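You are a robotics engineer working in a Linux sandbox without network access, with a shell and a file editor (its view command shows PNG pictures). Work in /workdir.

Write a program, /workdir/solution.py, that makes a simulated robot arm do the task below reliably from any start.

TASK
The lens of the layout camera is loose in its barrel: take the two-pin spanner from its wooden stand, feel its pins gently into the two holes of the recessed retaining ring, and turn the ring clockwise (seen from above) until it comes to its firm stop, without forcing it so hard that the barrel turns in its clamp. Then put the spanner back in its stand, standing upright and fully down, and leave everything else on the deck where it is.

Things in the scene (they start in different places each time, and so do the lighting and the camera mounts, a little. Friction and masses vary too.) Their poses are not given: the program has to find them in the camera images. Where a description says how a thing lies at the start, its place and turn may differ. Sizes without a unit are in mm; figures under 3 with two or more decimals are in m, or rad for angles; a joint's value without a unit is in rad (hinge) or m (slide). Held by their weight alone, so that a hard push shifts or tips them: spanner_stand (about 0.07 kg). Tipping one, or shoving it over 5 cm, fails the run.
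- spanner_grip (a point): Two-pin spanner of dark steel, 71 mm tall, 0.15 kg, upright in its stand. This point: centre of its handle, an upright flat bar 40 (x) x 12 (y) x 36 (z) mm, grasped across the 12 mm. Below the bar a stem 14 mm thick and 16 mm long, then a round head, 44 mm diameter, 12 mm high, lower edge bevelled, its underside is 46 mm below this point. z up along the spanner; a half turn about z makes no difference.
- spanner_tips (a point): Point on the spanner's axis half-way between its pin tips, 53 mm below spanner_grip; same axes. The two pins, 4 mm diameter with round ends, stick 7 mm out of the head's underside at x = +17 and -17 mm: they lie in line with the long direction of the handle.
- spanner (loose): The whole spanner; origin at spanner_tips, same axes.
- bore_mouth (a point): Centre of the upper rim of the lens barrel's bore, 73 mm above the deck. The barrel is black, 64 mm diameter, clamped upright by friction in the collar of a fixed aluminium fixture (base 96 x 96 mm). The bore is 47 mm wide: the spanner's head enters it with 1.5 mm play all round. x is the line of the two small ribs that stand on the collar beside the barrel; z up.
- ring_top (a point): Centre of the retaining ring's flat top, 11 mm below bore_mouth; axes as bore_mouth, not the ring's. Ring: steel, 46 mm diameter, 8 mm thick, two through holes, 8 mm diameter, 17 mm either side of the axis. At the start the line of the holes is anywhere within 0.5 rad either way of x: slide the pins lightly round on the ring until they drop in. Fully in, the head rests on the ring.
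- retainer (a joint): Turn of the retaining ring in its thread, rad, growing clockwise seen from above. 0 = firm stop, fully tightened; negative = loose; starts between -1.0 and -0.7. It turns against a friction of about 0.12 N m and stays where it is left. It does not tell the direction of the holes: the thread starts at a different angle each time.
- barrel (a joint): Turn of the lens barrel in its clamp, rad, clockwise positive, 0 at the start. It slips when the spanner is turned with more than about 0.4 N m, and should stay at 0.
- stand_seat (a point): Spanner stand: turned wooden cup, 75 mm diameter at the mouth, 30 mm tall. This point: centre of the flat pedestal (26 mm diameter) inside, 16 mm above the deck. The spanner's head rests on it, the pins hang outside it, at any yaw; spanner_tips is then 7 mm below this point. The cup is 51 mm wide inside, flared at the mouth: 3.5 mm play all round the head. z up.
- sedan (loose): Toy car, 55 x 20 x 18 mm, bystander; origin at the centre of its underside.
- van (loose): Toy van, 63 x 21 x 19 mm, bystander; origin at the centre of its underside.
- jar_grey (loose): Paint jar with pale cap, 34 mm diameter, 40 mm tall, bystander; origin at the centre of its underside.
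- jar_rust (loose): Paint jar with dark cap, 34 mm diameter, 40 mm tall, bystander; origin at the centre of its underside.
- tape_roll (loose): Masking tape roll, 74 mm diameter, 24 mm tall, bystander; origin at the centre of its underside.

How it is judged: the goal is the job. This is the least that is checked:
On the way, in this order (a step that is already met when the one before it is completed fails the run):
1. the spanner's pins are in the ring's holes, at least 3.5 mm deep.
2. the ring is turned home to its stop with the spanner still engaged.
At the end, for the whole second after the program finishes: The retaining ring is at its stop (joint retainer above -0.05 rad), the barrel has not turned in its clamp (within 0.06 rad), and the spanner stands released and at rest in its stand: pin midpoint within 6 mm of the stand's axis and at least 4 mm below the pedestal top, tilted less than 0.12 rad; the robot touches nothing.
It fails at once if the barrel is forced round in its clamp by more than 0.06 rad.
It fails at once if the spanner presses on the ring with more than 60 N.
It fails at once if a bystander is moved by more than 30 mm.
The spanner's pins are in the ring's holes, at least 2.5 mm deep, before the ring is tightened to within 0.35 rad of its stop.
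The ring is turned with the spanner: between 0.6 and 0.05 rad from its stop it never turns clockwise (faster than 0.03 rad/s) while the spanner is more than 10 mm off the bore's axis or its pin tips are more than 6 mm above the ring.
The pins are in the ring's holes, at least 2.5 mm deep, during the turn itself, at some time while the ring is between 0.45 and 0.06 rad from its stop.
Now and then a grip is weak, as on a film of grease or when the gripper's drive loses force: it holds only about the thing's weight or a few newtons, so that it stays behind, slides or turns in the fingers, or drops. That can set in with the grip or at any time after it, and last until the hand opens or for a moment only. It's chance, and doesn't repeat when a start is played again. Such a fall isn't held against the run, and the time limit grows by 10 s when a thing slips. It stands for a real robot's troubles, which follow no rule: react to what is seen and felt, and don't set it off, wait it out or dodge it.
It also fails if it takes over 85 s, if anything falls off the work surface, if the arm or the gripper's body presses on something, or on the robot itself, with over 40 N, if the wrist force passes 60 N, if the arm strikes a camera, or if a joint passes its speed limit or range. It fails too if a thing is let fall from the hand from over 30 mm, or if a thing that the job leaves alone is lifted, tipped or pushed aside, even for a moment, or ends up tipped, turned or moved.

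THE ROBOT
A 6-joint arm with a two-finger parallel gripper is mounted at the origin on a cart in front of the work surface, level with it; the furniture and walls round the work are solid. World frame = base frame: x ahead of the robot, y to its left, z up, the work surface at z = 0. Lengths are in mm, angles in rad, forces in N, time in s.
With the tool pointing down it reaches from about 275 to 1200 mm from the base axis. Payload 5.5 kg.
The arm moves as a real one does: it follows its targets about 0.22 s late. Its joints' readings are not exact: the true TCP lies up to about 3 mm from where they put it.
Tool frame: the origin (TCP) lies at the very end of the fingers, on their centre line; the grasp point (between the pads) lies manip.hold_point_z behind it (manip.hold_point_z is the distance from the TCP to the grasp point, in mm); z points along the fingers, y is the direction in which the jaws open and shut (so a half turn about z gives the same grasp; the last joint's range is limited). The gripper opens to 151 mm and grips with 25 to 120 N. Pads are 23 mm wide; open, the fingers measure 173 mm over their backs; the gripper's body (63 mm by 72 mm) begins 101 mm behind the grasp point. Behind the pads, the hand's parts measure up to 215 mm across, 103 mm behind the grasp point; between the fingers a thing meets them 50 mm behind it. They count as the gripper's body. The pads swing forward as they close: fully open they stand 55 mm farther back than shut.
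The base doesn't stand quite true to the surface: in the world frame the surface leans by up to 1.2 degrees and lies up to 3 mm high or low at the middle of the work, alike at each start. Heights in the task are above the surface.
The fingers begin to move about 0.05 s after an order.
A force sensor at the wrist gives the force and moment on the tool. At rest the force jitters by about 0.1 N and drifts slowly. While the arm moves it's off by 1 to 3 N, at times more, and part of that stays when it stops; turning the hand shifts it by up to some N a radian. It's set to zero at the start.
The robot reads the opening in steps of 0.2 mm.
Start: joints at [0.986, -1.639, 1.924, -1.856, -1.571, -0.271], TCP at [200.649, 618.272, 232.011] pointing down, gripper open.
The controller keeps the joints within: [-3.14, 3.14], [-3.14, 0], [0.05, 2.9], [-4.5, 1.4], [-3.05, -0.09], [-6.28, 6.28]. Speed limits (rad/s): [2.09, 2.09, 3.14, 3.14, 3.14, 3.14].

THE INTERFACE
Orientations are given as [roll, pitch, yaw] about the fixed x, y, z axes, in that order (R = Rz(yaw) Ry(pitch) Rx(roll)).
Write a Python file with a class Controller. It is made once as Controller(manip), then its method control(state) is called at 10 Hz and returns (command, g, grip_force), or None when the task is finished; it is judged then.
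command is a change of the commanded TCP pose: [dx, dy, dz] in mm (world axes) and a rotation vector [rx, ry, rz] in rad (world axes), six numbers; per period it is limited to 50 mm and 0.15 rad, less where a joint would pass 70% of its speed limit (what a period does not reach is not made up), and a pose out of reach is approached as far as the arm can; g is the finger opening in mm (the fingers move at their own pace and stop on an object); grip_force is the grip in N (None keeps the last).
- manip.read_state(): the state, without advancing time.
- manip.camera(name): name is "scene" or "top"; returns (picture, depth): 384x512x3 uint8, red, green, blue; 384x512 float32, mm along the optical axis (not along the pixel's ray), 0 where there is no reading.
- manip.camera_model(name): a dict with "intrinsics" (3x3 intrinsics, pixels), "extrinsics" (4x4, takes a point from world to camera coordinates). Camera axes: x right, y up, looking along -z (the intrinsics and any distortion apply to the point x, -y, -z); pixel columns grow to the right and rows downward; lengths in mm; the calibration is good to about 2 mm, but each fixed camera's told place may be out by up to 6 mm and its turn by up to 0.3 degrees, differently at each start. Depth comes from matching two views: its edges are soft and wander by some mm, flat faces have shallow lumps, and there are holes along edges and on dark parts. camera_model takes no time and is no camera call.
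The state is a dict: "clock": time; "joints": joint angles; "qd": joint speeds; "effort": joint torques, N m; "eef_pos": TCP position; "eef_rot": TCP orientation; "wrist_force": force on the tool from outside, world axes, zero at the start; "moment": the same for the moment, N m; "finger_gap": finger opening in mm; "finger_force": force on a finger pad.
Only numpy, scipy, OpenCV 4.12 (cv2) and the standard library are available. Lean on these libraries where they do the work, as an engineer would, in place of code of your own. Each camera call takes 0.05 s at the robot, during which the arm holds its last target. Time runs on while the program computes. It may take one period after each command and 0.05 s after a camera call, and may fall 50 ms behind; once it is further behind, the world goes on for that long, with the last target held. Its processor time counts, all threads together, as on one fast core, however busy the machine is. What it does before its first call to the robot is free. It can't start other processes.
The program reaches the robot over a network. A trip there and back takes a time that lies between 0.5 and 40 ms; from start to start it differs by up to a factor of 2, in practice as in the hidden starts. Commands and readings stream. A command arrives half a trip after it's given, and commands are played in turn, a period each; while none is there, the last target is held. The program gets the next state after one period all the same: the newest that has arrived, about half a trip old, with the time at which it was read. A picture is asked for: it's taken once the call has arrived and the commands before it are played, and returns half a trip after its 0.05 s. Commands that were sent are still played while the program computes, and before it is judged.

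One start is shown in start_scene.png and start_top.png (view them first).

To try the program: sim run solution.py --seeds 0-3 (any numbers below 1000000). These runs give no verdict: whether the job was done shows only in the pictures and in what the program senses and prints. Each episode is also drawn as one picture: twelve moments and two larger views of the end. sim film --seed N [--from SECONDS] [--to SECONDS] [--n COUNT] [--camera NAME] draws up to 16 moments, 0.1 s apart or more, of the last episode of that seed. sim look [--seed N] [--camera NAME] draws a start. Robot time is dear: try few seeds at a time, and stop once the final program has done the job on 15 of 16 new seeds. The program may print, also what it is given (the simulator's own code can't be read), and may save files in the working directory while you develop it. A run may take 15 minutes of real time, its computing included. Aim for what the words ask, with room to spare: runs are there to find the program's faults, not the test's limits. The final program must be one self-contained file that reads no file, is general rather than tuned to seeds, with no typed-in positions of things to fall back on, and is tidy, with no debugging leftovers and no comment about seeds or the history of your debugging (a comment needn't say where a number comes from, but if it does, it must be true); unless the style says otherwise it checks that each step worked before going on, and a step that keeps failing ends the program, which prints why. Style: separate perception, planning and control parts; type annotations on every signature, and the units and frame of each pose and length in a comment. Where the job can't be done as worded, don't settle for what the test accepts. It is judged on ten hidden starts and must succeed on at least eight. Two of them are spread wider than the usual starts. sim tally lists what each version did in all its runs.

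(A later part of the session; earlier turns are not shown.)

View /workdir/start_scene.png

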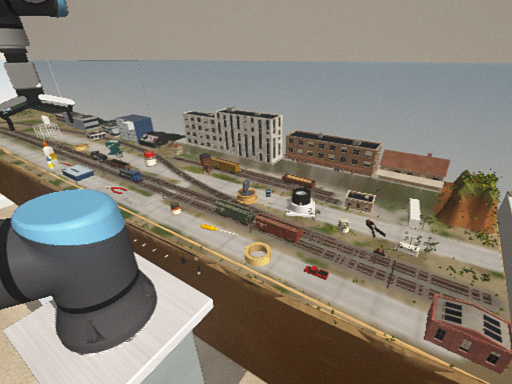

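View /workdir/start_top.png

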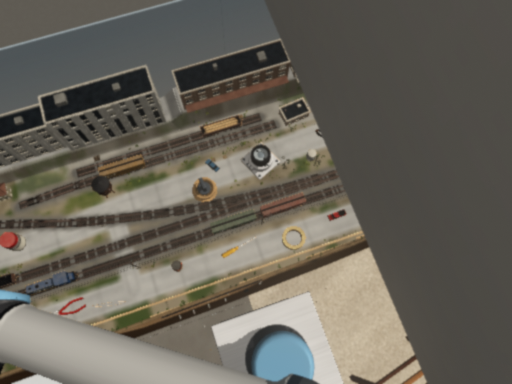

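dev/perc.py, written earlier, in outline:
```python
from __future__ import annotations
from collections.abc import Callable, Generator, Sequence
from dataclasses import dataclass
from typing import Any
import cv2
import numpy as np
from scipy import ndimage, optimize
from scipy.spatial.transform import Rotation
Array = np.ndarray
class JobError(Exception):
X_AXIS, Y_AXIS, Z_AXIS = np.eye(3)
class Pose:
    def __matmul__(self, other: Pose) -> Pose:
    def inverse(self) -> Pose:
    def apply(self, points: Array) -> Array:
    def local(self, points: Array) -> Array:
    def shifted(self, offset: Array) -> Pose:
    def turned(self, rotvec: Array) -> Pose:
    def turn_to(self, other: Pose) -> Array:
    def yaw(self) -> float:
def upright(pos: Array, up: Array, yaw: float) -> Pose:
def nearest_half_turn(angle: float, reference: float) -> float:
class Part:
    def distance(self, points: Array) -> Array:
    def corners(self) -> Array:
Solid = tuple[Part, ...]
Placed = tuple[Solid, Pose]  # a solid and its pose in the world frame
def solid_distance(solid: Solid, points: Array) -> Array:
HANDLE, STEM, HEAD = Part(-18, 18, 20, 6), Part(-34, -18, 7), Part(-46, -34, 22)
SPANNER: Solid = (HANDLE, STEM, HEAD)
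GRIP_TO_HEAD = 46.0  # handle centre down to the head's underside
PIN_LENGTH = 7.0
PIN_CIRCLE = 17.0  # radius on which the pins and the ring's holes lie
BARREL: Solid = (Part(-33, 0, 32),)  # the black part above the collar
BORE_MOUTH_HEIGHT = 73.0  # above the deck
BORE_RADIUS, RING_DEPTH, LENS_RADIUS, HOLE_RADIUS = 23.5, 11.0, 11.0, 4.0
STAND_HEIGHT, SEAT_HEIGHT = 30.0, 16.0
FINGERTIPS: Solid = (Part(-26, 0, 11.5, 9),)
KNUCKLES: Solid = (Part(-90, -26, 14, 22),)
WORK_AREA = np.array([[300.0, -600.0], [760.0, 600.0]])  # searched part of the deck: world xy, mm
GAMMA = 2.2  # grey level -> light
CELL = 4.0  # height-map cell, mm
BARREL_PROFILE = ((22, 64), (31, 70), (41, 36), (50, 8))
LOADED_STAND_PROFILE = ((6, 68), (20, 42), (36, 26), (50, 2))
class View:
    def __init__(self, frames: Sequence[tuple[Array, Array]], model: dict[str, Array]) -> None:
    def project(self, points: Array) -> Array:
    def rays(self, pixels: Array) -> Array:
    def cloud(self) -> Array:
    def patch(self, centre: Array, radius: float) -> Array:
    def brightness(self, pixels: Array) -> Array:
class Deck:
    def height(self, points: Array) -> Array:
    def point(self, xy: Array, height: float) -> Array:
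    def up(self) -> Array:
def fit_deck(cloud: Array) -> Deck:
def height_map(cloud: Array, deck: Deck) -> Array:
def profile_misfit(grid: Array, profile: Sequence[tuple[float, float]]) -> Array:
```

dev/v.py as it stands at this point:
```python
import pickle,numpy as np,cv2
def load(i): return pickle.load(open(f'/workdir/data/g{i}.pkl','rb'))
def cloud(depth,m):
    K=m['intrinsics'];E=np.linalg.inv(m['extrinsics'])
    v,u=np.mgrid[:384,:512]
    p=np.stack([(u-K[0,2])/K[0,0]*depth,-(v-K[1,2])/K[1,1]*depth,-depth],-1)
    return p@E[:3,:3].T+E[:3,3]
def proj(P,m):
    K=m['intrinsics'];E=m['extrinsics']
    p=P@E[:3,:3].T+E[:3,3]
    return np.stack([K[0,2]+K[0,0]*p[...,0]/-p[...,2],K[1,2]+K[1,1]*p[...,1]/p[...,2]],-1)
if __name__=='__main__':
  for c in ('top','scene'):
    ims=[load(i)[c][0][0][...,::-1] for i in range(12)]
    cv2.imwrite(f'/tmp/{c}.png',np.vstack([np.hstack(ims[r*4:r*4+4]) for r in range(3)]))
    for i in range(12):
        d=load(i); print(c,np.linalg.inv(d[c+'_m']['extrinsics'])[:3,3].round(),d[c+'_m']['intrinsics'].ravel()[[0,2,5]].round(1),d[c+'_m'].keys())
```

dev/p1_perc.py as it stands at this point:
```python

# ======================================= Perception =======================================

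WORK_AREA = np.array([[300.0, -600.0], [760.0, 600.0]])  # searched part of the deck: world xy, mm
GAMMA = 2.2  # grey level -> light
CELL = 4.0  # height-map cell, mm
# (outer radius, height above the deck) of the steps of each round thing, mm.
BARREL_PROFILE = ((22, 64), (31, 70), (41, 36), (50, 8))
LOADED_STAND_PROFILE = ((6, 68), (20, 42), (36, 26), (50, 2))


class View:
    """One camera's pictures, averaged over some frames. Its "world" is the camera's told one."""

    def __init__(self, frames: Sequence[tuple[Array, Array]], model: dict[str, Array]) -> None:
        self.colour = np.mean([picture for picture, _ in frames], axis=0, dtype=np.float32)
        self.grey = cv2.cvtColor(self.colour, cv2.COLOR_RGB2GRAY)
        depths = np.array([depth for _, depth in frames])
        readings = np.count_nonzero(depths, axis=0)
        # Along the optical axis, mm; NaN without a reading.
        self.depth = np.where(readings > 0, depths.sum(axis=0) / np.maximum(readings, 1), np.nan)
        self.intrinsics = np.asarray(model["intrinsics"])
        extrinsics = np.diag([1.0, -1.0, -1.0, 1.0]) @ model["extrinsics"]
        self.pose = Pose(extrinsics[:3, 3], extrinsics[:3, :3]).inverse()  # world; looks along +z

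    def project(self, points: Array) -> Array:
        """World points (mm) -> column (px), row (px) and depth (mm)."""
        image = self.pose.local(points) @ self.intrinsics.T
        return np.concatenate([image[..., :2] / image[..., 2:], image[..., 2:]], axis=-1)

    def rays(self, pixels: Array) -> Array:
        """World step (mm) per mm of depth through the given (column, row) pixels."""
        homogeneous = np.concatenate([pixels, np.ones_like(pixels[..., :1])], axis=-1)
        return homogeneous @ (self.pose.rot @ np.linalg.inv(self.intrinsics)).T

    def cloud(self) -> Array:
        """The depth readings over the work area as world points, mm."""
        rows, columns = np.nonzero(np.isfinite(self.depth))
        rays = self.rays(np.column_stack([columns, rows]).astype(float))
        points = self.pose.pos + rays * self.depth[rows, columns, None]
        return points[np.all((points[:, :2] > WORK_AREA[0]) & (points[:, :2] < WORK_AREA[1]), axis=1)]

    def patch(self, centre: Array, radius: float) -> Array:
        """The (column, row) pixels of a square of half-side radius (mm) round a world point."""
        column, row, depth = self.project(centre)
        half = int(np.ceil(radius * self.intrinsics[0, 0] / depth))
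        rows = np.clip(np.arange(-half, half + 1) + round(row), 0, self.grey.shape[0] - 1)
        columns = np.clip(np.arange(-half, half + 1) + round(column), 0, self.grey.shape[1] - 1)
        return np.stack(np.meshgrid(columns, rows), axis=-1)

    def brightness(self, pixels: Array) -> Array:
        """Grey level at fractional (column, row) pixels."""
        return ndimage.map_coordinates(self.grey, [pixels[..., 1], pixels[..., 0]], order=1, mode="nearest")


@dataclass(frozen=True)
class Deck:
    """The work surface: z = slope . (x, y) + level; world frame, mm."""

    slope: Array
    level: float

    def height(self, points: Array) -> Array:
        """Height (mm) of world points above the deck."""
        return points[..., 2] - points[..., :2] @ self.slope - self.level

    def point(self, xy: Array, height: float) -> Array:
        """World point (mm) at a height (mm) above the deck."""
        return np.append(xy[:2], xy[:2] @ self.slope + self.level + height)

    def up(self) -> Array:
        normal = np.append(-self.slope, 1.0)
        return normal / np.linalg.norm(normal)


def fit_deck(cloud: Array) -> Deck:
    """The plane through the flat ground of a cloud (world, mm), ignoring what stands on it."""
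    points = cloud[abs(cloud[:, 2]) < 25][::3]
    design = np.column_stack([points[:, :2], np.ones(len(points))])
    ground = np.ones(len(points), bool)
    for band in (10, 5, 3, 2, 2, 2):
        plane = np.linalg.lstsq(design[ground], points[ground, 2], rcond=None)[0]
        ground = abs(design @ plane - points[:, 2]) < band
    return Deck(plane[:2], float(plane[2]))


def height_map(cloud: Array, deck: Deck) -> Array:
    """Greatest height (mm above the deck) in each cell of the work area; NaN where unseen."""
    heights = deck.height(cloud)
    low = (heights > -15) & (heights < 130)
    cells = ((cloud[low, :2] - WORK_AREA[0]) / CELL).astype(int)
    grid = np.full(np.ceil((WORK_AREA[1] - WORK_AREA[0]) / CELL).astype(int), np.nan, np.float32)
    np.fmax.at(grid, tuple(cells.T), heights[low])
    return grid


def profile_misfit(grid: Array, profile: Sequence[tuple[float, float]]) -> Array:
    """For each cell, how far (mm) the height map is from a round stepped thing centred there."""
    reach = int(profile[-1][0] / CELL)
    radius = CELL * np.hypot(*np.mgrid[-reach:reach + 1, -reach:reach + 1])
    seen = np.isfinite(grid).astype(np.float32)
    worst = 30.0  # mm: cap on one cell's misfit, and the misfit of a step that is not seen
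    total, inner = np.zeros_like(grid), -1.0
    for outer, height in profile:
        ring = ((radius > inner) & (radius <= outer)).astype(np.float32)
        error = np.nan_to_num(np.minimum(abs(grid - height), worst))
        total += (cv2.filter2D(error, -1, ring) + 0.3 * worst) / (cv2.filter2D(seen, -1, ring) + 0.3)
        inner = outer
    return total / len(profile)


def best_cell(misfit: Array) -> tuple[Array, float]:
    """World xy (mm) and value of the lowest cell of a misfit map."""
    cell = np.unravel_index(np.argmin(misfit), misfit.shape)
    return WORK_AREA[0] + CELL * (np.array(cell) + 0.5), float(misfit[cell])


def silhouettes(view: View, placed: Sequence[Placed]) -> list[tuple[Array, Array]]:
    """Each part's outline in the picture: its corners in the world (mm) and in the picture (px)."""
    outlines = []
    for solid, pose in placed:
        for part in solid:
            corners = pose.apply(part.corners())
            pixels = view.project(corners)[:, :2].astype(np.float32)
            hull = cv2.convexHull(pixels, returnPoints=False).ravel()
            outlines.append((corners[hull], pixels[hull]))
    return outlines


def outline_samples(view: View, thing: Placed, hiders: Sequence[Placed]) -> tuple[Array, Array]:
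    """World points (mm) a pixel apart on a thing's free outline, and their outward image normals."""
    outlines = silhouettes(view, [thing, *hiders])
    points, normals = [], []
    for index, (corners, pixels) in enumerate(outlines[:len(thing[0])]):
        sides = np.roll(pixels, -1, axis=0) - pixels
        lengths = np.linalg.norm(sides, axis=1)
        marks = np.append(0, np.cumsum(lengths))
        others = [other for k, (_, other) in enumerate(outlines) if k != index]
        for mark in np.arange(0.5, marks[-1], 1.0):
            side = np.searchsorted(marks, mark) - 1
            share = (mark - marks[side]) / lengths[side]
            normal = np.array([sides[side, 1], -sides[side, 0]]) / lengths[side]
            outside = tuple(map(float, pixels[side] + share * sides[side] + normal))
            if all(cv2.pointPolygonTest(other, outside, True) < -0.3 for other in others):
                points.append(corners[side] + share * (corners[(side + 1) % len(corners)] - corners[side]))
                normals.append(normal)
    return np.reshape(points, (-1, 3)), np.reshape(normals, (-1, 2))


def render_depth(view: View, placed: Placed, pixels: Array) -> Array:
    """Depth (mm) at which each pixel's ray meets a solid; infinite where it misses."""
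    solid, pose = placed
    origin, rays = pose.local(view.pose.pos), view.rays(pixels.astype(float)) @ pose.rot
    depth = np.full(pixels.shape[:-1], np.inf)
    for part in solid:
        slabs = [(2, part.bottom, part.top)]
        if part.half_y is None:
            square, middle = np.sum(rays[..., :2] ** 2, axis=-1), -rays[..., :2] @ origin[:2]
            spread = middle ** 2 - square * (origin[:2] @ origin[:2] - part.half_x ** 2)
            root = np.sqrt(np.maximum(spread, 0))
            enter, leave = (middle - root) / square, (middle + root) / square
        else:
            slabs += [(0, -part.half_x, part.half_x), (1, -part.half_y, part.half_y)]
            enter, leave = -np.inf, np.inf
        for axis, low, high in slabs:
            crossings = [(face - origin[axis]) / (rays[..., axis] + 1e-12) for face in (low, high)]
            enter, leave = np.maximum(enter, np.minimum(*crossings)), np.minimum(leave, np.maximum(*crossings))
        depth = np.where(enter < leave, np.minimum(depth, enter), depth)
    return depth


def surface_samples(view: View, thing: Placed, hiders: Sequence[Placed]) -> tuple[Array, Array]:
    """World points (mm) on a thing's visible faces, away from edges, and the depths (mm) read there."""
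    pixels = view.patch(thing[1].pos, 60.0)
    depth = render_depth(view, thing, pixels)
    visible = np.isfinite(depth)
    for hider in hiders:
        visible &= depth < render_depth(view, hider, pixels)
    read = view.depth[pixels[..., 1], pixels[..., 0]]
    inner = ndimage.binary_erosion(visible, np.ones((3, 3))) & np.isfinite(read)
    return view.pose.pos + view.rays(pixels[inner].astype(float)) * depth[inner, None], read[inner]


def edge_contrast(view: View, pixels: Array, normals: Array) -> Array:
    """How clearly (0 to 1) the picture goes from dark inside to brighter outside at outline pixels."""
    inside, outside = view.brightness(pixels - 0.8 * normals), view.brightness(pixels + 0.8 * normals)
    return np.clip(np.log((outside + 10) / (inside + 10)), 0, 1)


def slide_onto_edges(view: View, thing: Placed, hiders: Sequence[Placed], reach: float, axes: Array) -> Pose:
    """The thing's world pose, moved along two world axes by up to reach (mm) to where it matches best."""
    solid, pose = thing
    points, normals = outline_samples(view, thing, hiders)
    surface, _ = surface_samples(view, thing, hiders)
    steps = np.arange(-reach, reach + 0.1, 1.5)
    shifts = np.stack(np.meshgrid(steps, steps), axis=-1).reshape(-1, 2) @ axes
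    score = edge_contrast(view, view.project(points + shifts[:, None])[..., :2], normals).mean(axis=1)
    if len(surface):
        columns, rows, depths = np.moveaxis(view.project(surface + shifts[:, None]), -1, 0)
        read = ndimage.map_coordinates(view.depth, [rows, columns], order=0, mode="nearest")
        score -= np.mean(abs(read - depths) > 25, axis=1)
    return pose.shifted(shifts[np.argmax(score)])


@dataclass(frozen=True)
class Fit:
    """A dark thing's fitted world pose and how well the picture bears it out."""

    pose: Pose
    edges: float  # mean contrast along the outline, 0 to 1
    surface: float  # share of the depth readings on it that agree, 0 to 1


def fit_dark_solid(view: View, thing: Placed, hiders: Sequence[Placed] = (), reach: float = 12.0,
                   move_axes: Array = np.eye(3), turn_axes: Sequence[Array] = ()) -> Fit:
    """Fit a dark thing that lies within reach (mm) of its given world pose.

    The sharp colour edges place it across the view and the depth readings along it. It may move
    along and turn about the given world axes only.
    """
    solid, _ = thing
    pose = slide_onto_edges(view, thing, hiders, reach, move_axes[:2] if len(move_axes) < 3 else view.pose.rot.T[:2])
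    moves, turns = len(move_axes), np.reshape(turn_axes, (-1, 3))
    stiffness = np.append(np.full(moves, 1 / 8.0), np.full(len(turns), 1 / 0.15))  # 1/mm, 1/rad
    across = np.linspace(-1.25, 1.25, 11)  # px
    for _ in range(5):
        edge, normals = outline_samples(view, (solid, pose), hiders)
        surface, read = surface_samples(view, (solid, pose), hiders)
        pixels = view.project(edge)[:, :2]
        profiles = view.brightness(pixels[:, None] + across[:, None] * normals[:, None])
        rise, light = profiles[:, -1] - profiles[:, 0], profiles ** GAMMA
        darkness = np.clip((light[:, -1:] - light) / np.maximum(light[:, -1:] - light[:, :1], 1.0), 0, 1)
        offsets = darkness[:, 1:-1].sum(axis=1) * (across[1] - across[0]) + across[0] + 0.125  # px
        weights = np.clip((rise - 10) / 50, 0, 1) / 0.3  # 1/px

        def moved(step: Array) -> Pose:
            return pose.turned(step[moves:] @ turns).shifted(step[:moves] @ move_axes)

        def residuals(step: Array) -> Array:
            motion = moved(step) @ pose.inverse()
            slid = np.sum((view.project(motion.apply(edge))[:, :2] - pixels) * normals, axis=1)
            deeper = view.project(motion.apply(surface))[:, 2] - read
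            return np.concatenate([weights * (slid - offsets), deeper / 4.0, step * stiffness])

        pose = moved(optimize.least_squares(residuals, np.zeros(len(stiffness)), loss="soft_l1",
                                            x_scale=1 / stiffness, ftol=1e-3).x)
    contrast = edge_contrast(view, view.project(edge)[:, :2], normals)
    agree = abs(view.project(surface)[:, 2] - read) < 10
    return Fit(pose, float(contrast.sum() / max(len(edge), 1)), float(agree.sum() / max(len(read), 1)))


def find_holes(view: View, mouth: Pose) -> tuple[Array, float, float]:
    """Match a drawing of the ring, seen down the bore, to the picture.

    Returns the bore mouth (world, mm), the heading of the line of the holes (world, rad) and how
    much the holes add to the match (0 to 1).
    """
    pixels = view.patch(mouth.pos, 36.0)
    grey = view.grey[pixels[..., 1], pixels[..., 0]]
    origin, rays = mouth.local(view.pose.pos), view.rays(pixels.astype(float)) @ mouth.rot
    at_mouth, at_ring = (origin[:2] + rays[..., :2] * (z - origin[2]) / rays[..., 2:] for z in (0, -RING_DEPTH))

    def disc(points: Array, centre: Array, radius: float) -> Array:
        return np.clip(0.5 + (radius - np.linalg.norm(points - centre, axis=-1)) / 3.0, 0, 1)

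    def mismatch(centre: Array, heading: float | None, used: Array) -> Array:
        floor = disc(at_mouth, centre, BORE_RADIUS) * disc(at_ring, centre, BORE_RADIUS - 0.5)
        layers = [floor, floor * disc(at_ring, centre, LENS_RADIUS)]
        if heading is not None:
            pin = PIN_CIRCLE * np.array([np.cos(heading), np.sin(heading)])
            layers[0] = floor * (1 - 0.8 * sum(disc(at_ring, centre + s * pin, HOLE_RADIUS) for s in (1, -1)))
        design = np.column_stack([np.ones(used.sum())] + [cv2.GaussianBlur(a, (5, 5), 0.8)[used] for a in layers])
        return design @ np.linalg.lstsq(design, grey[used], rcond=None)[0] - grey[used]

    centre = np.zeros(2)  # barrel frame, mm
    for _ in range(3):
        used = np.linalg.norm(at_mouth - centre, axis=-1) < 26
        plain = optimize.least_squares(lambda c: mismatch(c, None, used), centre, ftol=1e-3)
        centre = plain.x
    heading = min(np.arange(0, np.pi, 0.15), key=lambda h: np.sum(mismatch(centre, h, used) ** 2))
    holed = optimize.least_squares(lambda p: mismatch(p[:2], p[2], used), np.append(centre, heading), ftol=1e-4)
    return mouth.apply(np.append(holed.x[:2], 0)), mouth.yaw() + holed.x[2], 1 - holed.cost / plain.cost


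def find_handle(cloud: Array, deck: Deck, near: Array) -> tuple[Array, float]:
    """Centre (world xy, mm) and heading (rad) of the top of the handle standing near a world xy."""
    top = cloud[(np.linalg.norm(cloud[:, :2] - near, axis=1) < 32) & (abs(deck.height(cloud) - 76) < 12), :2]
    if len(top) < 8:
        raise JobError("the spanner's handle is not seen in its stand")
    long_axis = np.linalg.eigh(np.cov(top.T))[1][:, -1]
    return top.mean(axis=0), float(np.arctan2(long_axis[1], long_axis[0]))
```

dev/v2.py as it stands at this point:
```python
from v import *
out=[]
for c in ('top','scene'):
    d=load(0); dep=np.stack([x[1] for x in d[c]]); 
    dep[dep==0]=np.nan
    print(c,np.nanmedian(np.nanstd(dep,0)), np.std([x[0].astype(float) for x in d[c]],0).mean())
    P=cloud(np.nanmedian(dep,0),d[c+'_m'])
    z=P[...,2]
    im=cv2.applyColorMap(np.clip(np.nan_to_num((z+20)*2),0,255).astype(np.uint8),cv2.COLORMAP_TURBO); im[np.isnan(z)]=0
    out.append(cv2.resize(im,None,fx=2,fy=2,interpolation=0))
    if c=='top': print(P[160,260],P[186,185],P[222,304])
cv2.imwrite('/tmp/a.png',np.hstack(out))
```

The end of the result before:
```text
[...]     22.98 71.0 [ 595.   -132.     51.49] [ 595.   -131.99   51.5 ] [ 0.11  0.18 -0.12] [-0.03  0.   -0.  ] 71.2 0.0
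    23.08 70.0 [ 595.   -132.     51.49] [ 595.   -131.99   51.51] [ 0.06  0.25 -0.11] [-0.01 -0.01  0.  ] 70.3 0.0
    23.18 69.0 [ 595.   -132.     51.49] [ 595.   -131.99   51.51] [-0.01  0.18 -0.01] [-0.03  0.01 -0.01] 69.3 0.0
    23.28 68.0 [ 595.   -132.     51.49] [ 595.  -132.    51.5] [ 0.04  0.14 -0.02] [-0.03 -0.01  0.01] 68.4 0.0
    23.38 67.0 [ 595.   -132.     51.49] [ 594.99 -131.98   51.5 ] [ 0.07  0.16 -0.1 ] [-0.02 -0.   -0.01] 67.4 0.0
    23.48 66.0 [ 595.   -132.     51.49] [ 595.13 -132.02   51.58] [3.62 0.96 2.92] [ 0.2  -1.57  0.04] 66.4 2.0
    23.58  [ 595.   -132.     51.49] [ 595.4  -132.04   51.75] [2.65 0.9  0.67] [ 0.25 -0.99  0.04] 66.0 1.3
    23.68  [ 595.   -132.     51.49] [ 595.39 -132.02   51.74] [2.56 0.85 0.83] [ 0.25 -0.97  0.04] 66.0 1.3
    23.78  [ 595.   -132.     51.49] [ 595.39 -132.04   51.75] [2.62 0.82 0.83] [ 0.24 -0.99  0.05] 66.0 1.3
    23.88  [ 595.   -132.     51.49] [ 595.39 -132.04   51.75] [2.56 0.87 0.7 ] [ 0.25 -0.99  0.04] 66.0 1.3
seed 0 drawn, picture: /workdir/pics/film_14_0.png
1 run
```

```bash
cd /workdir/dev; python3 - <<'E'
s=open('p1_perc.py').read()
s=s.replace("""    inner = ndimage.binary_erosion(visible, np.ones((3, 3))) & np.isfinite(read)
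""","""    depth[~visible] = 0.0
    flat = abs(cv2.GaussianBlur(depth, (3, 3), 0) - depth) < 1.5  # soft readings spoil folds and edges
    inner = ndimage.binary_erosion(visible, np.ones((3, 3))) & flat & np.isfinite(read)
""")
open('p1_perc.py','w').write(s)
E
cat p0_head.py p1_perc.py > perc.py
cat > t3.py <<'E'
from perc import *
from v import load
np.set_printoptions(precision=1,suppress=True,linewidth=200)
rows=[]
def rect(v,pose,half=56):
    g=np.arange(-half,half+1.); P=np.stack([*np.meshgrid(g,g),np.zeros((len(g),)*2)],-1)
    px=v.project(pose.apply(P)).astype(np.float32)
    return cv2.remap(v.colour,px[...,0],px[...,1],cv2.INTER_CUBIC)
for i in range(12):
    d=load(i)
    V={c:View(d[c][:3],d[c+'_m']) for c in ('top','scene')}
    C={c:V[c].cloud() for c in V}; D={c:fit_deck(C[c]) for c in V}; G={c:height_map(C[c],D[c]) for c in V}
    b=best_cell(profile_misfit(G['top'],BARREL_PROFILE))[0]; s=best_cell(profile_misfit(G['top'],LOADED_STAND_PROFILE))[0]
    up=Deck((D['top'].slope+D['scene'].slope)/2,0).up()
    fb=fit_dark_solid(V['scene'],(BARREL,upright(D['scene'].point(b,68),up,0)),reach=18)
    mt,h,q=find_holes(V['top'],upright(D['top'].point(b,67.3),up,0))
    ht,yaw=find_handle(C['top'],D['top'],s)
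    print(i,mt-fb.pose.pos,D['scene'].height(fb.pose.pos))
    row=[]
    for c,p in (('top',D['top'].point(ht,24.3)),('scene',D['scene'].point(ht+(fb.pose.pos-mt)[:2],D['scene'].height(fb.pose.pos)-43))):
        a=rect(V[c],upright(p,up,0)); r,g,bb=np.moveaxis(a,-1,0)
        for im in (a[...,::-1],np.dstack([(r-bb)*2]*3),np.dstack([(r-bb)/(r+bb+10)*600]*3))[:3 if c=='top' else 2]:
            im=cv2.resize(np.clip(im,0,255).astype(np.uint8),None,fx=2,fy=2)
            for rr in (44,75): cv2.circle(im,(113,113),rr,(0,255,0))
            row.append(im)
    rows.append(np.hstack(row))
cv2.imwrite('/tmp/a.png',np.hstack([np.vstack(rows[:6]),np.vstack(rows[6:])]))
E
OMP_NUM_THREADS=1 python3 t3.py
```

View /tmp/a.png

```text
0 [1.4 2.1 2.4] 65.65416480672661
1 [-6.6  7.9 -0.6] 65.73343924850474
2 [ 5.8 -3.4  7.3] 65.40551720626708
3 [-1.9 -6.1  8.8] 65.61685189668427
4 [-6.4 -1.3 -1. ] 65.91504997328983
5 [-3.5 -4.7 -3.3] 65.85903960441976
6 [-2.2 -4.9  2.6] 65.6097082797192
7 [3.8 0.9 6.8] 65.66672935109558
8 [-6.8 -4.2  0.7] 65.37040726350305
9 [ 8.4 -1.3  0.1] 65.62093590146125
10 [ 0.  -1.2 -9.8] 65.77787097246245
11 [-5.  -2.   3.1] 65.07393663314978
```

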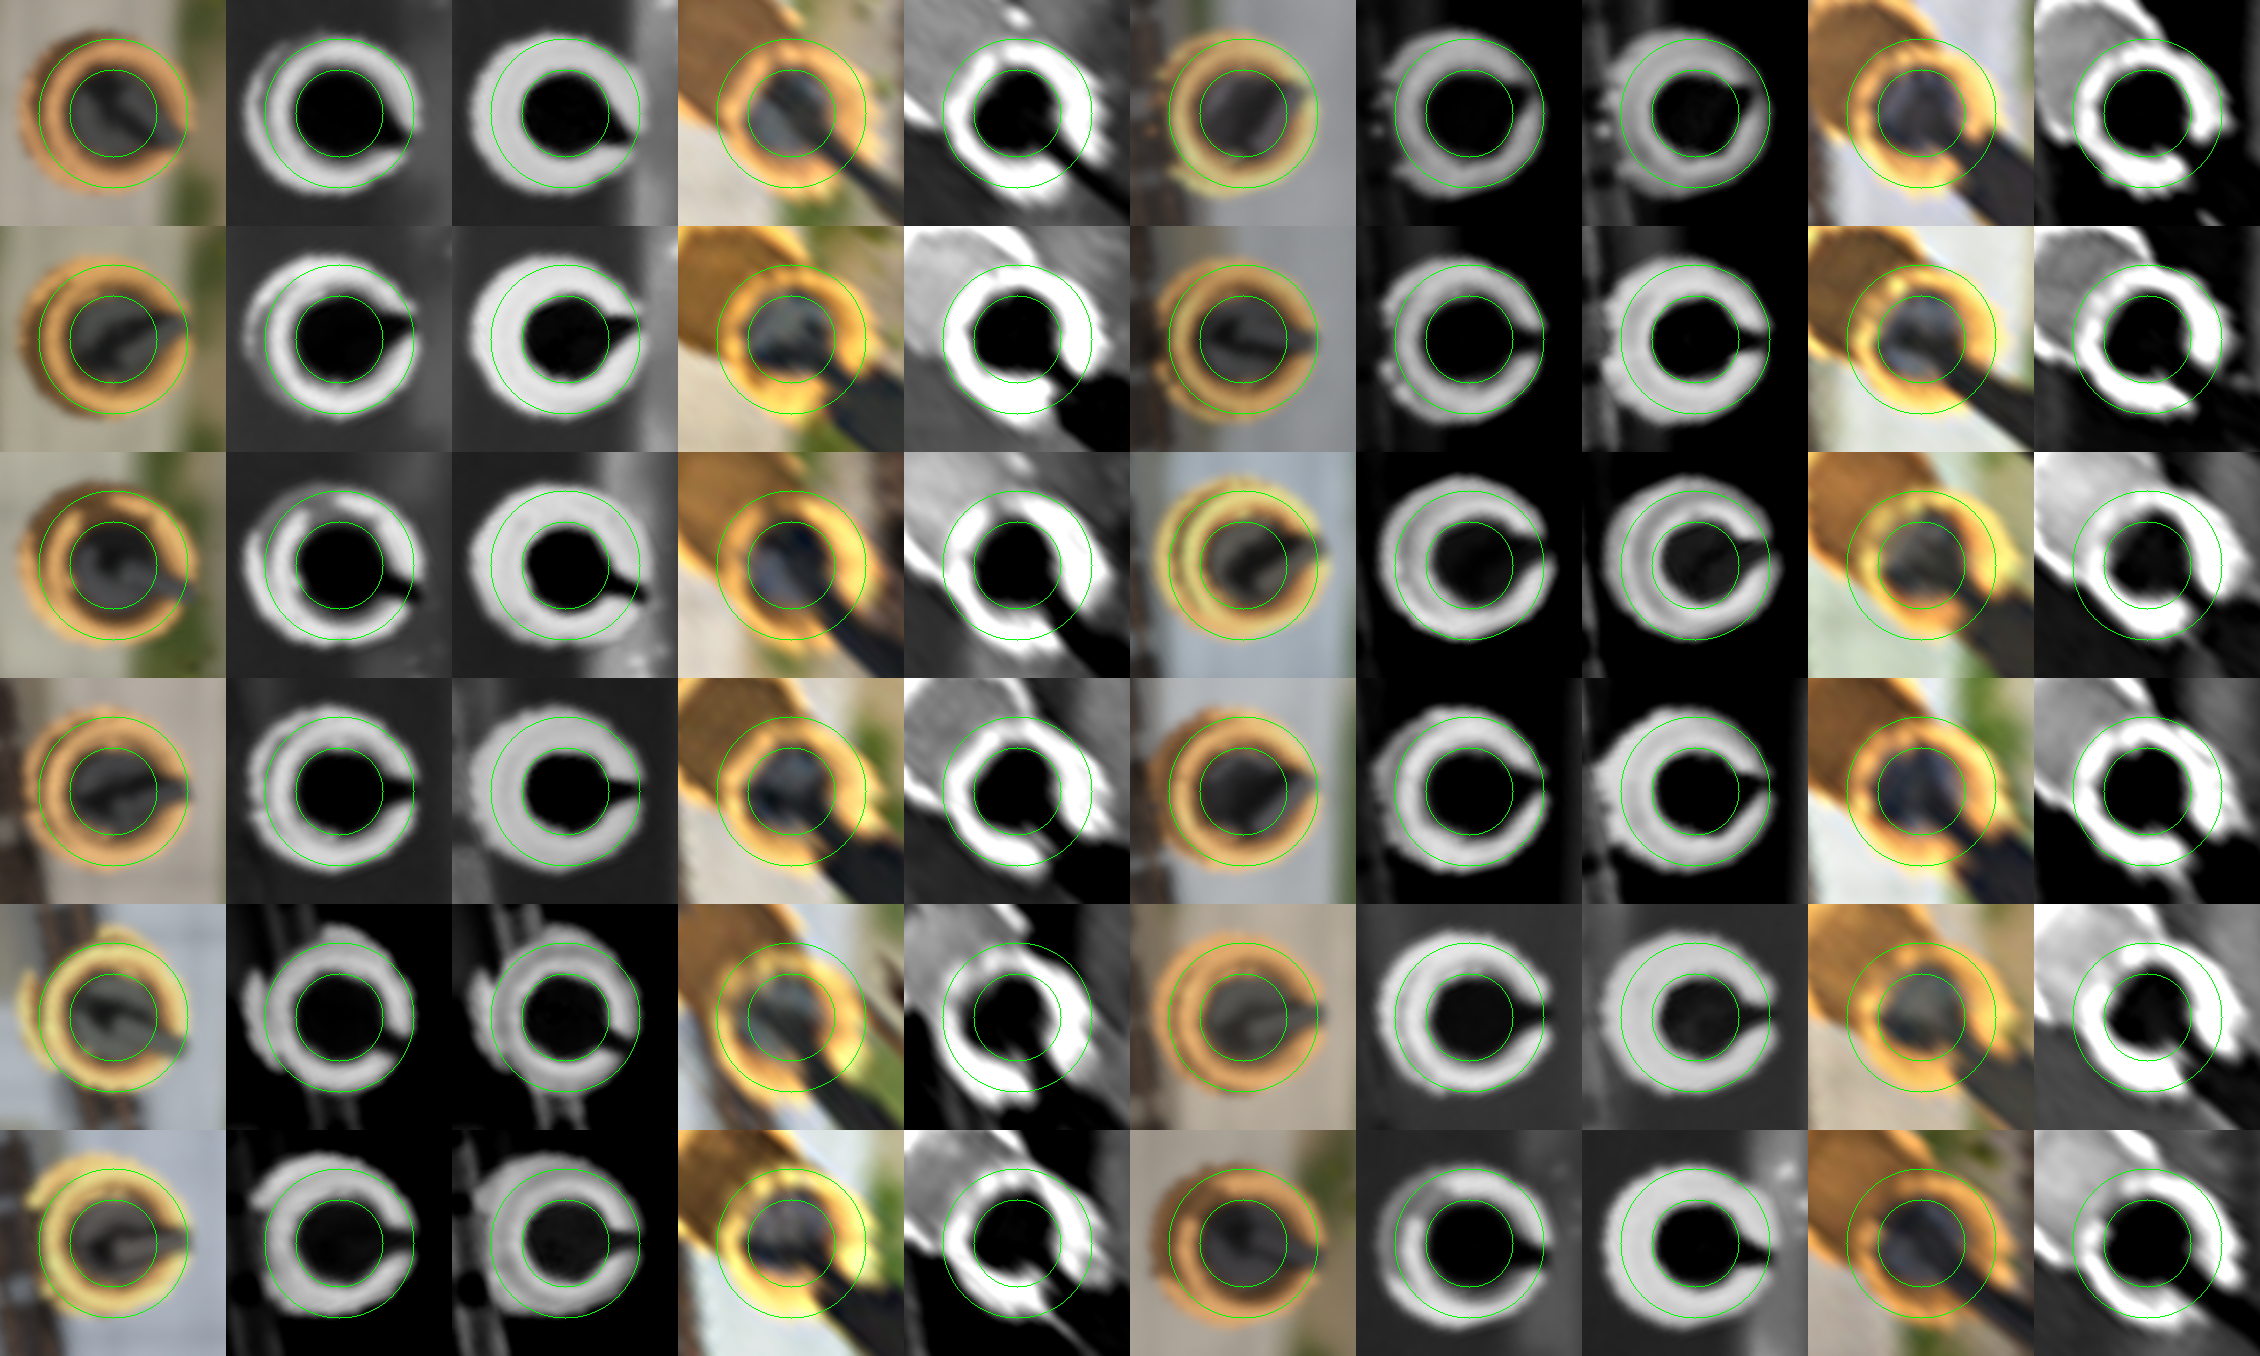

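```bash
cd /workdir/dev; cat >> p1_perc.py <<'E'


def find_head(view: View, spanner: Pose) -> Pose:
    """Refine the world pose of the spanner in its stand from the grey disc of its head in the wood."""
    red, _, blue = np.moveaxis(view.colour, -1, 0)
    woodiness = (red - blue) / (red + blue + 10)  # much the same in light and in shadow
    angles, radii = np.linspace(0, 2 * np.pi, 48, endpoint=False), np.arange(12, 30, 0.25)
    spokes = np.column_stack([np.cos(angles), np.sin(angles), np.zeros_like(angles)])
    for _ in range(3):
        pixels = view.project(spanner.apply(spokes[:, None] * radii[:, None] + HEAD.top * Z_AXIS))
        profiles = ndimage.map_coordinates(woodiness, [pixels[..., 1], pixels[..., 0]], order=1)
        wood = profiles > (np.median(profiles[:, 0]) + np.median(profiles[:, -1])) / 2
        edge = spokes * radii[np.argmax(wood, axis=1), None] + HEAD.top * Z_AXIS
        around = view.project(spanner.apply(edge))[:, :2]
        covers = [outline for _, outline in silhouettes(view, [((HANDLE, STEM), spanner)])]
        free = [all(cv2.pointPolygonTest(c, tuple(pixel), True) < -1 for c in covers) for pixel in around]
        edge = edge[wood[:, -1] & ~wood[:, 0] & free, :2]
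        if len(edge) < 12:
            raise JobError("the spanner's head is not seen in its stand")
        circle = optimize.least_squares(
            lambda c: np.append(np.linalg.norm(edge - c[:2], axis=1) - c[2], c[2] - HEAD.half_x + 1),
            [0, 0, HEAD.half_x], loss="soft_l1", f_scale=0.7).x
        spanner = spanner.shifted(spanner.rot[:, :2] @ circle[:2])
    return spanner
E
cat p0_head.py p1_perc.py > perc.py
cat > t3.py <<'E'
from perc import *
from v import load
np.set_printoptions(precision=1,suppress=True,linewidth=200)
for i in range(12):
    d=load(i)
    V={c:View(d[c][:3],d[c+'_m']) for c in ('top','scene')}
    C={c:V[c].cloud() for c in V}; D={c:fit_deck(C[c]) for c in V}; G={c:height_map(C[c],D[c]) for c in V}
    b=best_cell(profile_misfit(G['top'],BARREL_PROFILE))[0]; s=best_cell(profile_misfit(G['top'],LOADED_STAND_PROFILE))[0]
    up=Deck((D['top'].slope+D['scene'].slope)/2,0).up()
    fb=fit_dark_solid(V['scene'],(BARREL,upright(D['scene'].point(b,68),up,0)),reach=18)
    mt,h,q=find_holes(V['top'],upright(D['top'].point(b,67.3),up,0))
    ht,yaw=find_handle(C['top'],D['top'],s)
    p=upright(D['top'].point(ht,56.3),up,yaw); a=find_head(V['top'],p)
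    p2=upright(D['scene'].point(a.pos+fb.pose.pos-mt,D['scene'].height(fb.pose.pos)-11),up,yaw); b=find_head(V['scene'],p2)
    dd=b.pos-p2.pos
    print(i,a.pos-p.pos,'scene-top lat,rng',np.array([dd@[.65,-.76,0],dd@[.76,.65,0]]), np.linalg.norm(a.pos-mt).round())
E
OMP_NUM_THREADS=1 python3 t3.py
```

```text
0 [0.5 0.4 0. ] scene-top lat,rng [-1.   3.1] 254.0
1 [ 1.4 -0.6  0. ] scene-top lat,rng [ 0.3 -0. ] 211.0
2 [1.7 2.2 0.1] scene-top lat,rng [-1.2 -0.1] 486.0
3 [1.3 0.5 0. ] scene-top lat,rng [-1.3  1.2] 424.0
4 [0.4 0.5 0. ] scene-top lat,rng [-4.5 -1. ] 520.0
5 [ 1.6 -1.5  0. ] scene-top lat,rng [-0.1 -0.3] 203.0
6 [-1.3  0.4 -0. ] scene-top lat,rng [0.8 2.5] 273.0
7 [-0.4 -0.1 -0. ] scene-top lat,rng [1.1 2.6] 208.0
8 [ 4.2 -1.7  0.1] scene-top lat,rng [-0.2 -0.2] 130.0
9 [0.7 0.7 0. ] scene-top lat,rng [-0.7  1.5] 346.0
10 [3.6 0.2 0.1] scene-top lat,rng [ 1.8 -1. ] 325.0
11 [2.2 1.2 0. ] scene-top lat,rng [0.3 1.3] 231.0
```

```bash
cd /workdir/dev; cat >> p1_perc.py <<'E'


@dataclass
class Layout:
    """Where things are, in the world frame as the cameras give it until the barrel has been felt."""

    up: Array  # the deck's normal
    mouth: Array  # bore mouth, mm
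    spanner: Pose  # the spanner standing in its stand
    holes: float | None  # heading of the line of the ring's holes, rad; None if they were not seen
    seen_mouth: dict[str, Array]  # the bore mouth in each camera's own told world, mm

    def anchor(self, mouth: Array) -> None:
        """Shift everything so that the bore mouth is at the given world point (mm)."""
        self.spanner, self.mouth = self.spanner.shifted(mouth - self.mouth), mouth


def survey(top: View, scene: View) -> Layout:
    """Find the barrel, the holes and the spanner in its stand, with the arm out of the way."""
    top_cloud, scene_cloud = top.cloud(), scene.cloud()
    top_deck, scene_deck = fit_deck(top_cloud), fit_deck(scene_cloud)
    top_map, scene_map = height_map(top_cloud, top_deck), height_map(scene_cloud, scene_deck)
    tilted = Deck((top_deck.slope + scene_deck.slope) / 2, 0.0)
    up, rim = tilted.up(), BORE_MOUTH_HEIGHT - BALLAST

    # The top camera's view of the barrel may be blocked; the scene camera's is not.
    top_misfit = profile_misfit(top_map, BARREL_PROFILE)
    scene_misfit = ndimage.minimum_filter(profile_misfit(scene_map, BARREL_PROFILE), 3)
    near, _ = best_cell(scene_misfit + 0.7 * np.minimum(top_misfit, 13))
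    barrel = fit_dark_solid(scene, (BARREL, upright(scene_deck.point(near, rim), up, 0)), reach=18)
    if barrel.edges < 0.25 or barrel.surface < 0.5:
        raise JobError("the lens barrel is not seen")
    seen_mouth, holes = {"scene": barrel.pose.pos}, None
    near, misfit = best_cell(top_misfit)
    if misfit < 12 and np.linalg.norm(near - barrel.pose.pos[:2]) < 25:
        centre, heading, evidence = find_holes(top, upright(top_deck.point(near, rim), up, 0))
        seen_mouth["top"], holes = centre, heading if evidence > 0.08 else None

    near, _ = best_cell(profile_misfit(top_map, LOADED_STAND_PROFILE)
                        + ndimage.minimum_filter(profile_misfit(scene_map, LOADED_STAND_PROFILE), 5))
    grip_height = SEAT_HEIGHT + GRIP_TO_HEAD - BALLAST
    near, heading = find_handle(top_cloud, top_deck, near)
    in_top = find_head(top, upright(top_deck.point(near, grip_height), up, heading))
    in_scene = find_head(scene, upright(scene_deck.point(in_top.pos, grip_height - 1.5), up, heading))
    # Within one camera the way from barrel to spanner is free of most of its calibration error.
    way = in_scene.pos - seen_mouth["scene"]
    if "top" in seen_mouth:
        top_way = in_top.pos - seen_mouth["top"]
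        way = top_way + 0.3 * np.clip(way - top_way, -5, 5)
    mouth = np.mean(list(seen_mouth.values()), axis=0)
    spanner = mouth + tilted.point(way, SEAT_HEIGHT + GRIP_TO_HEAD - BORE_MOUTH_HEIGHT)
    return Layout(up, mouth, upright(spanner, up, heading), holes, seen_mouth)
E
sed -i 's/^CELL = 4.0/BALLAST = 6.0  # mm by which the modelled ground, as the cameras see it, lies above the deck\nCELL = 4.0/' p1_perc.py
cat p0_head.py p1_perc.py > perc.py
cat > t4.py <<'E'
from perc import *
from v import load
np.set_printoptions(precision=1,suppress=True,linewidth=200)
for i in range(12):
    d=load(i)
    V={c:View(d[c][:3],d[c+'_m']) for c in ('top','scene')}
    L=survey(V['top'],V['scene']); print(L.mouth,L.spanner.pos,L.holes,L.up*100)
E
python3 t4.py
cat > p2_ctl.py <<'E'


# ======================================== Planning ========================================

HAND_DOWN = np.diag([1.0, -1.0, -1.0])  # tool axes in the frame of an upright thing below the hand
GRASP = Pose(np.array([0.0, 0.0, -15.0]), HAND_DOWN)  # tool in the spanner frame: pads short of the stem


def hand_at(pos: Array, up: Array, yaw: float) -> Pose:
    """World tool pose with the TCP at pos (mm), pointing at the deck, its x axis along yaw (rad)."""
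    return upright(pos, up, yaw) @ Pose(np.zeros(3), HAND_DOWN)


def smooth_path(start: Pose, goals: Sequence[Pose], speed: float) -> list[Pose]:
    """One world tool pose per period through the goals, corners rounded; speed is the mean, mm/s."""
    legs, begin, end = [], 0.0, 0.0
    for a, b in zip([start, *goals], goals):
        shift, turn = b.pos - a.pos, a.turn_to(b)
        length = float(np.linalg.norm(shift))
        duration = max(0.2, length / speed, np.sqrt(length / 150), np.linalg.norm(turn) / 0.95)
        begin = max(begin, end - 0.35 * min(duration, end - begin))
        end = begin + duration
        legs.append((begin, duration, shift, turn))
    path = []
    for tick in range(1, int(np.ceil(end / PERIOD - 1e-9)) + 1):
        pose = start
        for begin, duration, shift, turn in legs:
            share = np.clip((tick * PERIOD - begin) / duration, 0, 1)
            share *= share * (3 - 2 * share)
            pose = pose.turned(share * turn).shifted(share * shift)
        path.append(pose)
    return path


# ======================================== Control =========================================

PERIOD = 0.1  # s
SENSOR_TO_TCP = 390.0  # mm along the tool's z axis
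Command = tuple[Array, float, float]
Steps = Generator[Command, None, Any]


class Arm:
    """The robot's readings and commanded pose; each motion yields one command per period."""

    def __init__(self, state: dict[str, Any]) -> None:
        self.force_zero, self.moment_zero = np.zeros(3), np.zeros(3)
        self.sense(state)
        self.target = self.pose  # commanded tool pose, world
        self.opening, self.grip_force = self.gap, 25.0  # commanded, mm and N

    def sense(self, state: dict[str, Any]) -> None:
        self.clock = float(state["clock"])
        self.pose = Pose(np.array(state["eef_pos"]), Rotation.from_euler("xyz", state["eef_rot"]).as_matrix())
        self.force = state["wrist_force"] - self.force_zero  # world axes, since the last tare
        self.moment = state["moment"] - self.moment_zero
        self.gap, self.pad_force = float(state["finger_gap"]), float(state["finger_force"])

    def push_back(self) -> float:
        """Force (N) that pushes the tool back along its axis."""
        return float(-self.force @ self.pose.rot[:, 2])

    def side_force(self) -> Array:
        """Force (N, world axes) across the fingertips, from the moment, which drifts far less."""
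        return np.cross(self.moment, self.pose.rot[:, 2]) / (SENSOR_TO_TCP / 1000)

    def twist(self) -> float:
        """Moment (N m) that resists turning the downward tool clockwise, seen from above."""
        return float(-self.moment @ self.pose.rot[:, 2])

    def step(self, target: Pose) -> Steps:
        """Command a world tool pose for one period."""
        change = np.concatenate([target.pos - self.target.pos, self.target.turn_to(target)])
        self.target = target
        yield change, self.opening, self.grip_force

    def wait(self, seconds: float) -> Steps:
        for _ in range(round(seconds / PERIOD)):
            yield from self.step(self.target)

    def move(self, *goals: Pose, speed: float = 280.0) -> Steps:
        """Pass through world tool poses; speed in mm/s."""
        for pose in smooth_path(self.target, goals, speed):
            yield from self.step(pose)

    def settle(self) -> Steps:
        """Wait in free space for the arm to arrive, making up any way that its limits have cut off."""
        goal = self.target
        for _ in range(3):
            for _ in range(10):
                yield from self.wait(PERIOD)
                if np.linalg.norm(self.pose.pos - goal.pos) < 0.25 and np.linalg.norm(self.pose.turn_to(goal)) < 0.004:
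                    return
            self.target = self.pose
            yield from self.move(goal, speed=100.0)
        raise JobError("the arm does not reach its target")

    def tare(self) -> Steps:
        """Take the present load, averaged over three periods, as zero."""
        loads = []
        for _ in range(3):
            yield from self.wait(PERIOD)
            loads.append((self.force, self.moment))
        force, moment = np.mean(loads, axis=0)
        self.force_zero, self.moment_zero = self.force_zero + force, self.moment_zero + moment
        self.force, self.moment = self.force - force, self.moment - moment

    def set_fingers(self, opening: float, force: float = 25.0) -> Steps:
        """Move the fingers to an opening (mm) and wait until they have stopped."""
        self.opening, self.grip_force = opening, force
        yield from self.wait(0.2)
        for _ in range(15):
            before = self.gap
            yield from self.wait(PERIOD)
            if abs(self.gap - before) < 0.3:
                return

    def lower(self, up: Array, distance: float, speed: float, limit: float) -> Steps:
        """Go down by up to distance (mm) at speed (mm/s), giving way to side forces.

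        Returns whether something pushed back with limit (N); the hand then rests lightly on it.
        """
        floor = self.target.pos @ up - distance
        while self.pose.pos @ up > floor + 0.2:
            if self.force @ up > limit:
                yield from self.step(self.target.shifted(up * ((self.pose.pos - self.target.pos) @ up)))
                return True
            down = min(speed * PERIOD, self.target.pos @ up - floor)
            if down < 1e-6 and np.linalg.norm(self.pose.pos - self.target.pos) < 1.5:
                break
            yield from self.step(self.target.shifted(self.give_way() - up * down))
        return False

    def give_way(self) -> Array:
        """World shift (mm) for one period that relieves the side force."""
        side = self.side_force()
        size = float(np.linalg.norm(side))
        return side / max(size, 1e-6) * min(0.04 * max(size - 0.4, 0.0), 0.4)


def feel_barrel(arm: Arm, layout: Layout) -> Steps:
    """Touch the barrel's rim and sides lightly. Returns the bore mouth (world, mm)."""
    up, mouth, radius = layout.up, layout.mouth, BARREL[0].half_x
    yaw = nearest_half_turn(layout.spanner.yaw(), arm.pose.yaw() - np.pi / 2) + np.pi / 2
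    over_rim = hand_at(mouth + 9 * up, up, yaw)
    over_rim = over_rim.shifted(over_rim.rot[:, 1] * (radius + BORE_RADIUS) / 2)
    arm.opening = 0.0
    yield from arm.move(over_rim.shifted(35 * up), over_rim)
    yield from arm.settle()
    yield from arm.tare()
    if not (yield from arm.lower(up, 20.0, 4.0, 2.0)):
        raise JobError("the barrel's rim is not where it was seen")
    mouth = mouth + up * ((arm.pose.pos - mouth) @ up)
    yield from arm.move(arm.target.shifted(6 * up))
    opening = 2 * radius + 24
    arm.opening = opening
    yield from arm.move(hand_at(mouth + 6 * up, up, yaw))
    for jaws in (yaw, yaw - np.pi / 2):
        yield from arm.move(hand_at(mouth - 21 * up, up, jaws))
        yield from arm.settle()
        yield from arm.tare()
        while np.linalg.norm(arm.side_force()) < 0.8 and arm.pad_force < 0.5:
            if arm.opening < 2 * radius - 3:
                raise JobError("the barrel's sides are not where they were seen")
            arm.opening -= 1.2
            yield from arm.wait(PERIOD)
        arm.opening = arm.gap
        yield from arm.wait(0.2)
        across = arm.pose.rot[:, 1]
        side = arm.side_force() @ across  # the barrel pushes the touching finger outwards
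        touch = arm.pose.pos + np.sign(side) * across * (arm.gap / 2 - radius)
        mouth = mouth + across * ((touch - mouth) @ across)
        arm.opening = opening
    yield from arm.wait(0.2)
    return mouth


class Job:
    def __init__(self, manip: Any, arm: Arm) -> None:
        self.manip, self.arm = manip, arm

    def look(self, camera: str, frames: int = 2) -> View:
        return View([self.manip.camera(camera) for _ in range(frames)], self.manip.camera_model(camera))

    def run(self) -> Steps:
        arm = self.arm
        L = survey(self.look("top", 3), self.look("scene", 3)); up = L.up
        m = yield from feel_barrel(arm, L)
        note('felt', m, m - L.mouth, {k: m - v for k, v in L.seen_mouth.items()})
        L.anchor(m)
        g = upright(L.spanner.pos, up, nearest_half_turn(L.spanner.yaw(), arm.pose.yaw())) @ GRASP
        yield from arm.move(arm.target.shifted(45 * up), g.shifted(50 * up))
        arm.opening = 34
        yield from arm.move(g)
        yield from arm.settle()
        yield from arm.tare()
        note('grasp')
        while arm.opening > 11:
            arm.opening -= 4
            yield from arm.wait(PERIOD)
        yield from arm.set_fingers(0, 70)
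        yield from arm.wait(.2)
        yield from arm.move(g.shifted(8 * up))
        yield from arm.wait(.6)
        self.look('scene')
        note('carry')
        yaw = nearest_half_turn(L.holes, g.yaw())
        seat = upright(m + up * (GRIP_TO_HEAD - RING_DEPTH), up, yaw) @ GRASP
        yield from arm.move(g.shifted(80 * up), seat.shifted(30 * up))
        yield from arm.settle()
        self.look('scene')
        yield from arm.tare()
        note('insert', seat.pos)
        yield from arm.move(seat.shifted(14 * up))
        hit = yield from arm.lower(up, 18, 3, 3)
        note('hit', hit, (arm.pose.pos - seat.pos) @ up)
        yield from arm.wait(.5)
        if (arm.pose.pos - seat.pos) @ up < 2.5:
            yield from arm.move(arm.target.shifted(.8 * up))
            yield from arm.wait(.3)
            y0 = arm.target.yaw()
            for i in range(250):
                if arm.twist() > .24: break
                w = .02 if i < 28 else .006
                yield from arm.step(arm.target.turned(-w * up).shifted(arm.give_way()))
            note('stop', y0 - arm.pose.yaw())
            yield from arm.wait(.4)
            yield from arm.move(arm.target.turned(.05 * up))
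            yield from arm.wait(.4)
        note('out')
        yield from arm.move(arm.target.shifted(30 * up), g.shifted(80 * up), g.shifted(25 * up))
        yield from arm.settle()
        yield from arm.tare()
        yield from arm.move(g.shifted(5 * up))
        hit = yield from arm.lower(up, 8, 4, 2.5)
        note('placed', hit, (arm.pose.pos - g.pos) @ up)
        yield from arm.set_fingers(34)
        yield from arm.move(g.shifted(70 * up))
        yield from arm.settle()
        self.look('scene')


class Controller:
    def __init__(self, manip: Any) -> None:
        self.arm = Arm(manip.read_state())
        self.steps = Job(manip, self.arm).run()

    def control(self, state: dict[str, Any]) -> Command | None:
        self.arm.sense(state)
        try:
            return next(self.steps, None)
        except JobError as error:
            print(f"Stopped: {error}")
            return None
E
cat > hook.py <<'E'

# ---- development logger
import pickle as _pk
np.set_printoptions(precision=2,suppress=True,linewidth=200)
_LOG={'rows':[],'pics':[],'notes':[]}; _A=[None]
def note(*a):
    _LOG['notes'].append((_A[0].clock,a)); print('%.1f'%_A[0].clock,*[round(x,3) if isinstance(x,float) else x for x in a])
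_look=Job.look
def _l(s,camera,frames=2):
    fr=[s.manip.camera(camera) for _ in range(frames)]; m=s.manip.camera_model(camera)
    _LOG['pics'].append((s.arm.clock,camera,fr,m,s.arm.pose.pos,s.arm.pose.rot))
    return View(fr,m)
Job.look=_l
_ctl=Controller.control
def _c(s,st):
    a=_A[0]=s.arm
    try: r=_ctl(s,st)
    except Exception:
        import traceback; traceback.print_exc(); print(traceback.format_exc()); r=None
    _LOG['rows'].append([a.clock,*a.pose.pos,a.pose.yaw(),*(a.target.pos-a.pose.pos),*a.force,*a.side_force()[:2],a.twist(),a.gap,a.pad_force,st['wrist_force'][2]])
    if r is None or a.clock>84 and len(_LOG['rows'])%10==0:
        n=int(abs(_LOG['pics'][0][3]['extrinsics'][0,3])*1000); _pk.dump(_LOG,open(f'/workdir/data/r{n}.pkl','wb'))
        if r is None: print('log',n)
    return r
Controller.control=_c
E
cat > show.py <<'E'
import sys,pickle
L=pickle.load(open(f'/workdir/data/r{sys.argv[1]}.pkl','rb')); a,b=float(sys.argv[2]),float(sys.argv[3]); k=int(sys.argv[4]) if len(sys.argv)>4 else 1
print('t | pos yaw | target-pos | F | side | twist | gap pad rawFz')
for r in L['rows'][::k]:
    if a<=r[0]<=b: print('%.1f|%.1f %.1f %.1f %.3f|%.1f %.1f %.1f|%.1f %.1f %.1f|%.1f %.1f|%.3f|%.1f %.0f %.1f'%tuple(r))
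E
cat p0_head.py p1_perc.py p2_ctl.py hook.py > run.py; cd ..; sim run dev/run.py --seeds 0
```

```text
[ 596.1 -135.4   74.3] [611.4 119.1  65.8] 2.7088945022463315 [ -1.6  -0.9 100. ]
[ 598.  -100.9   70.9] [603.4 110.3  62.1] 0.47036697189677784 [ -1.9  -1.  100. ]
[ 589.9 -258.1   72.1] [625.5 227.   66.7] 2.45989874128573 [ -2.  -1. 100.]
[ 600.7 -272.7   74.7] [576.9 151.   64.5] 2.9355457840784123 [ -1.9  -0.3 100. ]
[ 606.3 -195.8   71.2] [561.8 323.   62.7] 2.310573659542497 [ -1.6  -0.6 100. ]
[602.5 -52.5  69. ] [570.4 148.2  58.5] 2.7068314894728607 [ -1.8  -0.5 100. ]
[ 589.2 -175.    75.5] [561.1  96.9  65.3] 2.8403795801338094 [ -2.   -0.5 100. ]
[ 588.7 -175.3   72.6] [556.5  30.1  62.5] 2.939049244330281 [ -2.1  -0.8 100. ]
[581.8  -0.1  73. ] [587.5 129.5  62.9] 0.37310814503568535 [ -2.1  -0.6 100. ]
[ 580.3 -150.8   74.1] [588.1 195.2  66.2] 0.7555701360475704 [ -2.1  -0.9 100. ]
[ 584.9 -196.9   70.2] [582.  127.3  62.5] 2.9331609058654298 [ -1.9  -1.  100. ]
[ 580.8 -127.9   69.2] [610.4 100.7  60. ] 2.2108526355157045 [ -1.6  -0.6 100. ]
seed 0: ran (50.79 s, 0.19 s of it while the program computed)
  peaks (forces smoothed over 0.04 s; joint_speed as a share of its limit): {'wrist_N': 16.69, 'joint_speed': 0.44}
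  printed:
    16.4 felt [ 596.11 -132.64   73.21] [-0.03  2.73 -1.13] {'scene': array([ 0.74,  3.76, -0.06]), 'top': array([-0.81,  1.71, -2.21])}
    19.6 grasp
    21.6 carry
    24.7 insert [ 595.79 -132.81   93.21]
    29.6 hit True 1.517
    41.0 stop 1.001
    42.0 out
    47.6 placed True 0.502
    log 123920
seed 0 drawn, picture: /workdir/pics/film_15_0.png
1 run
```

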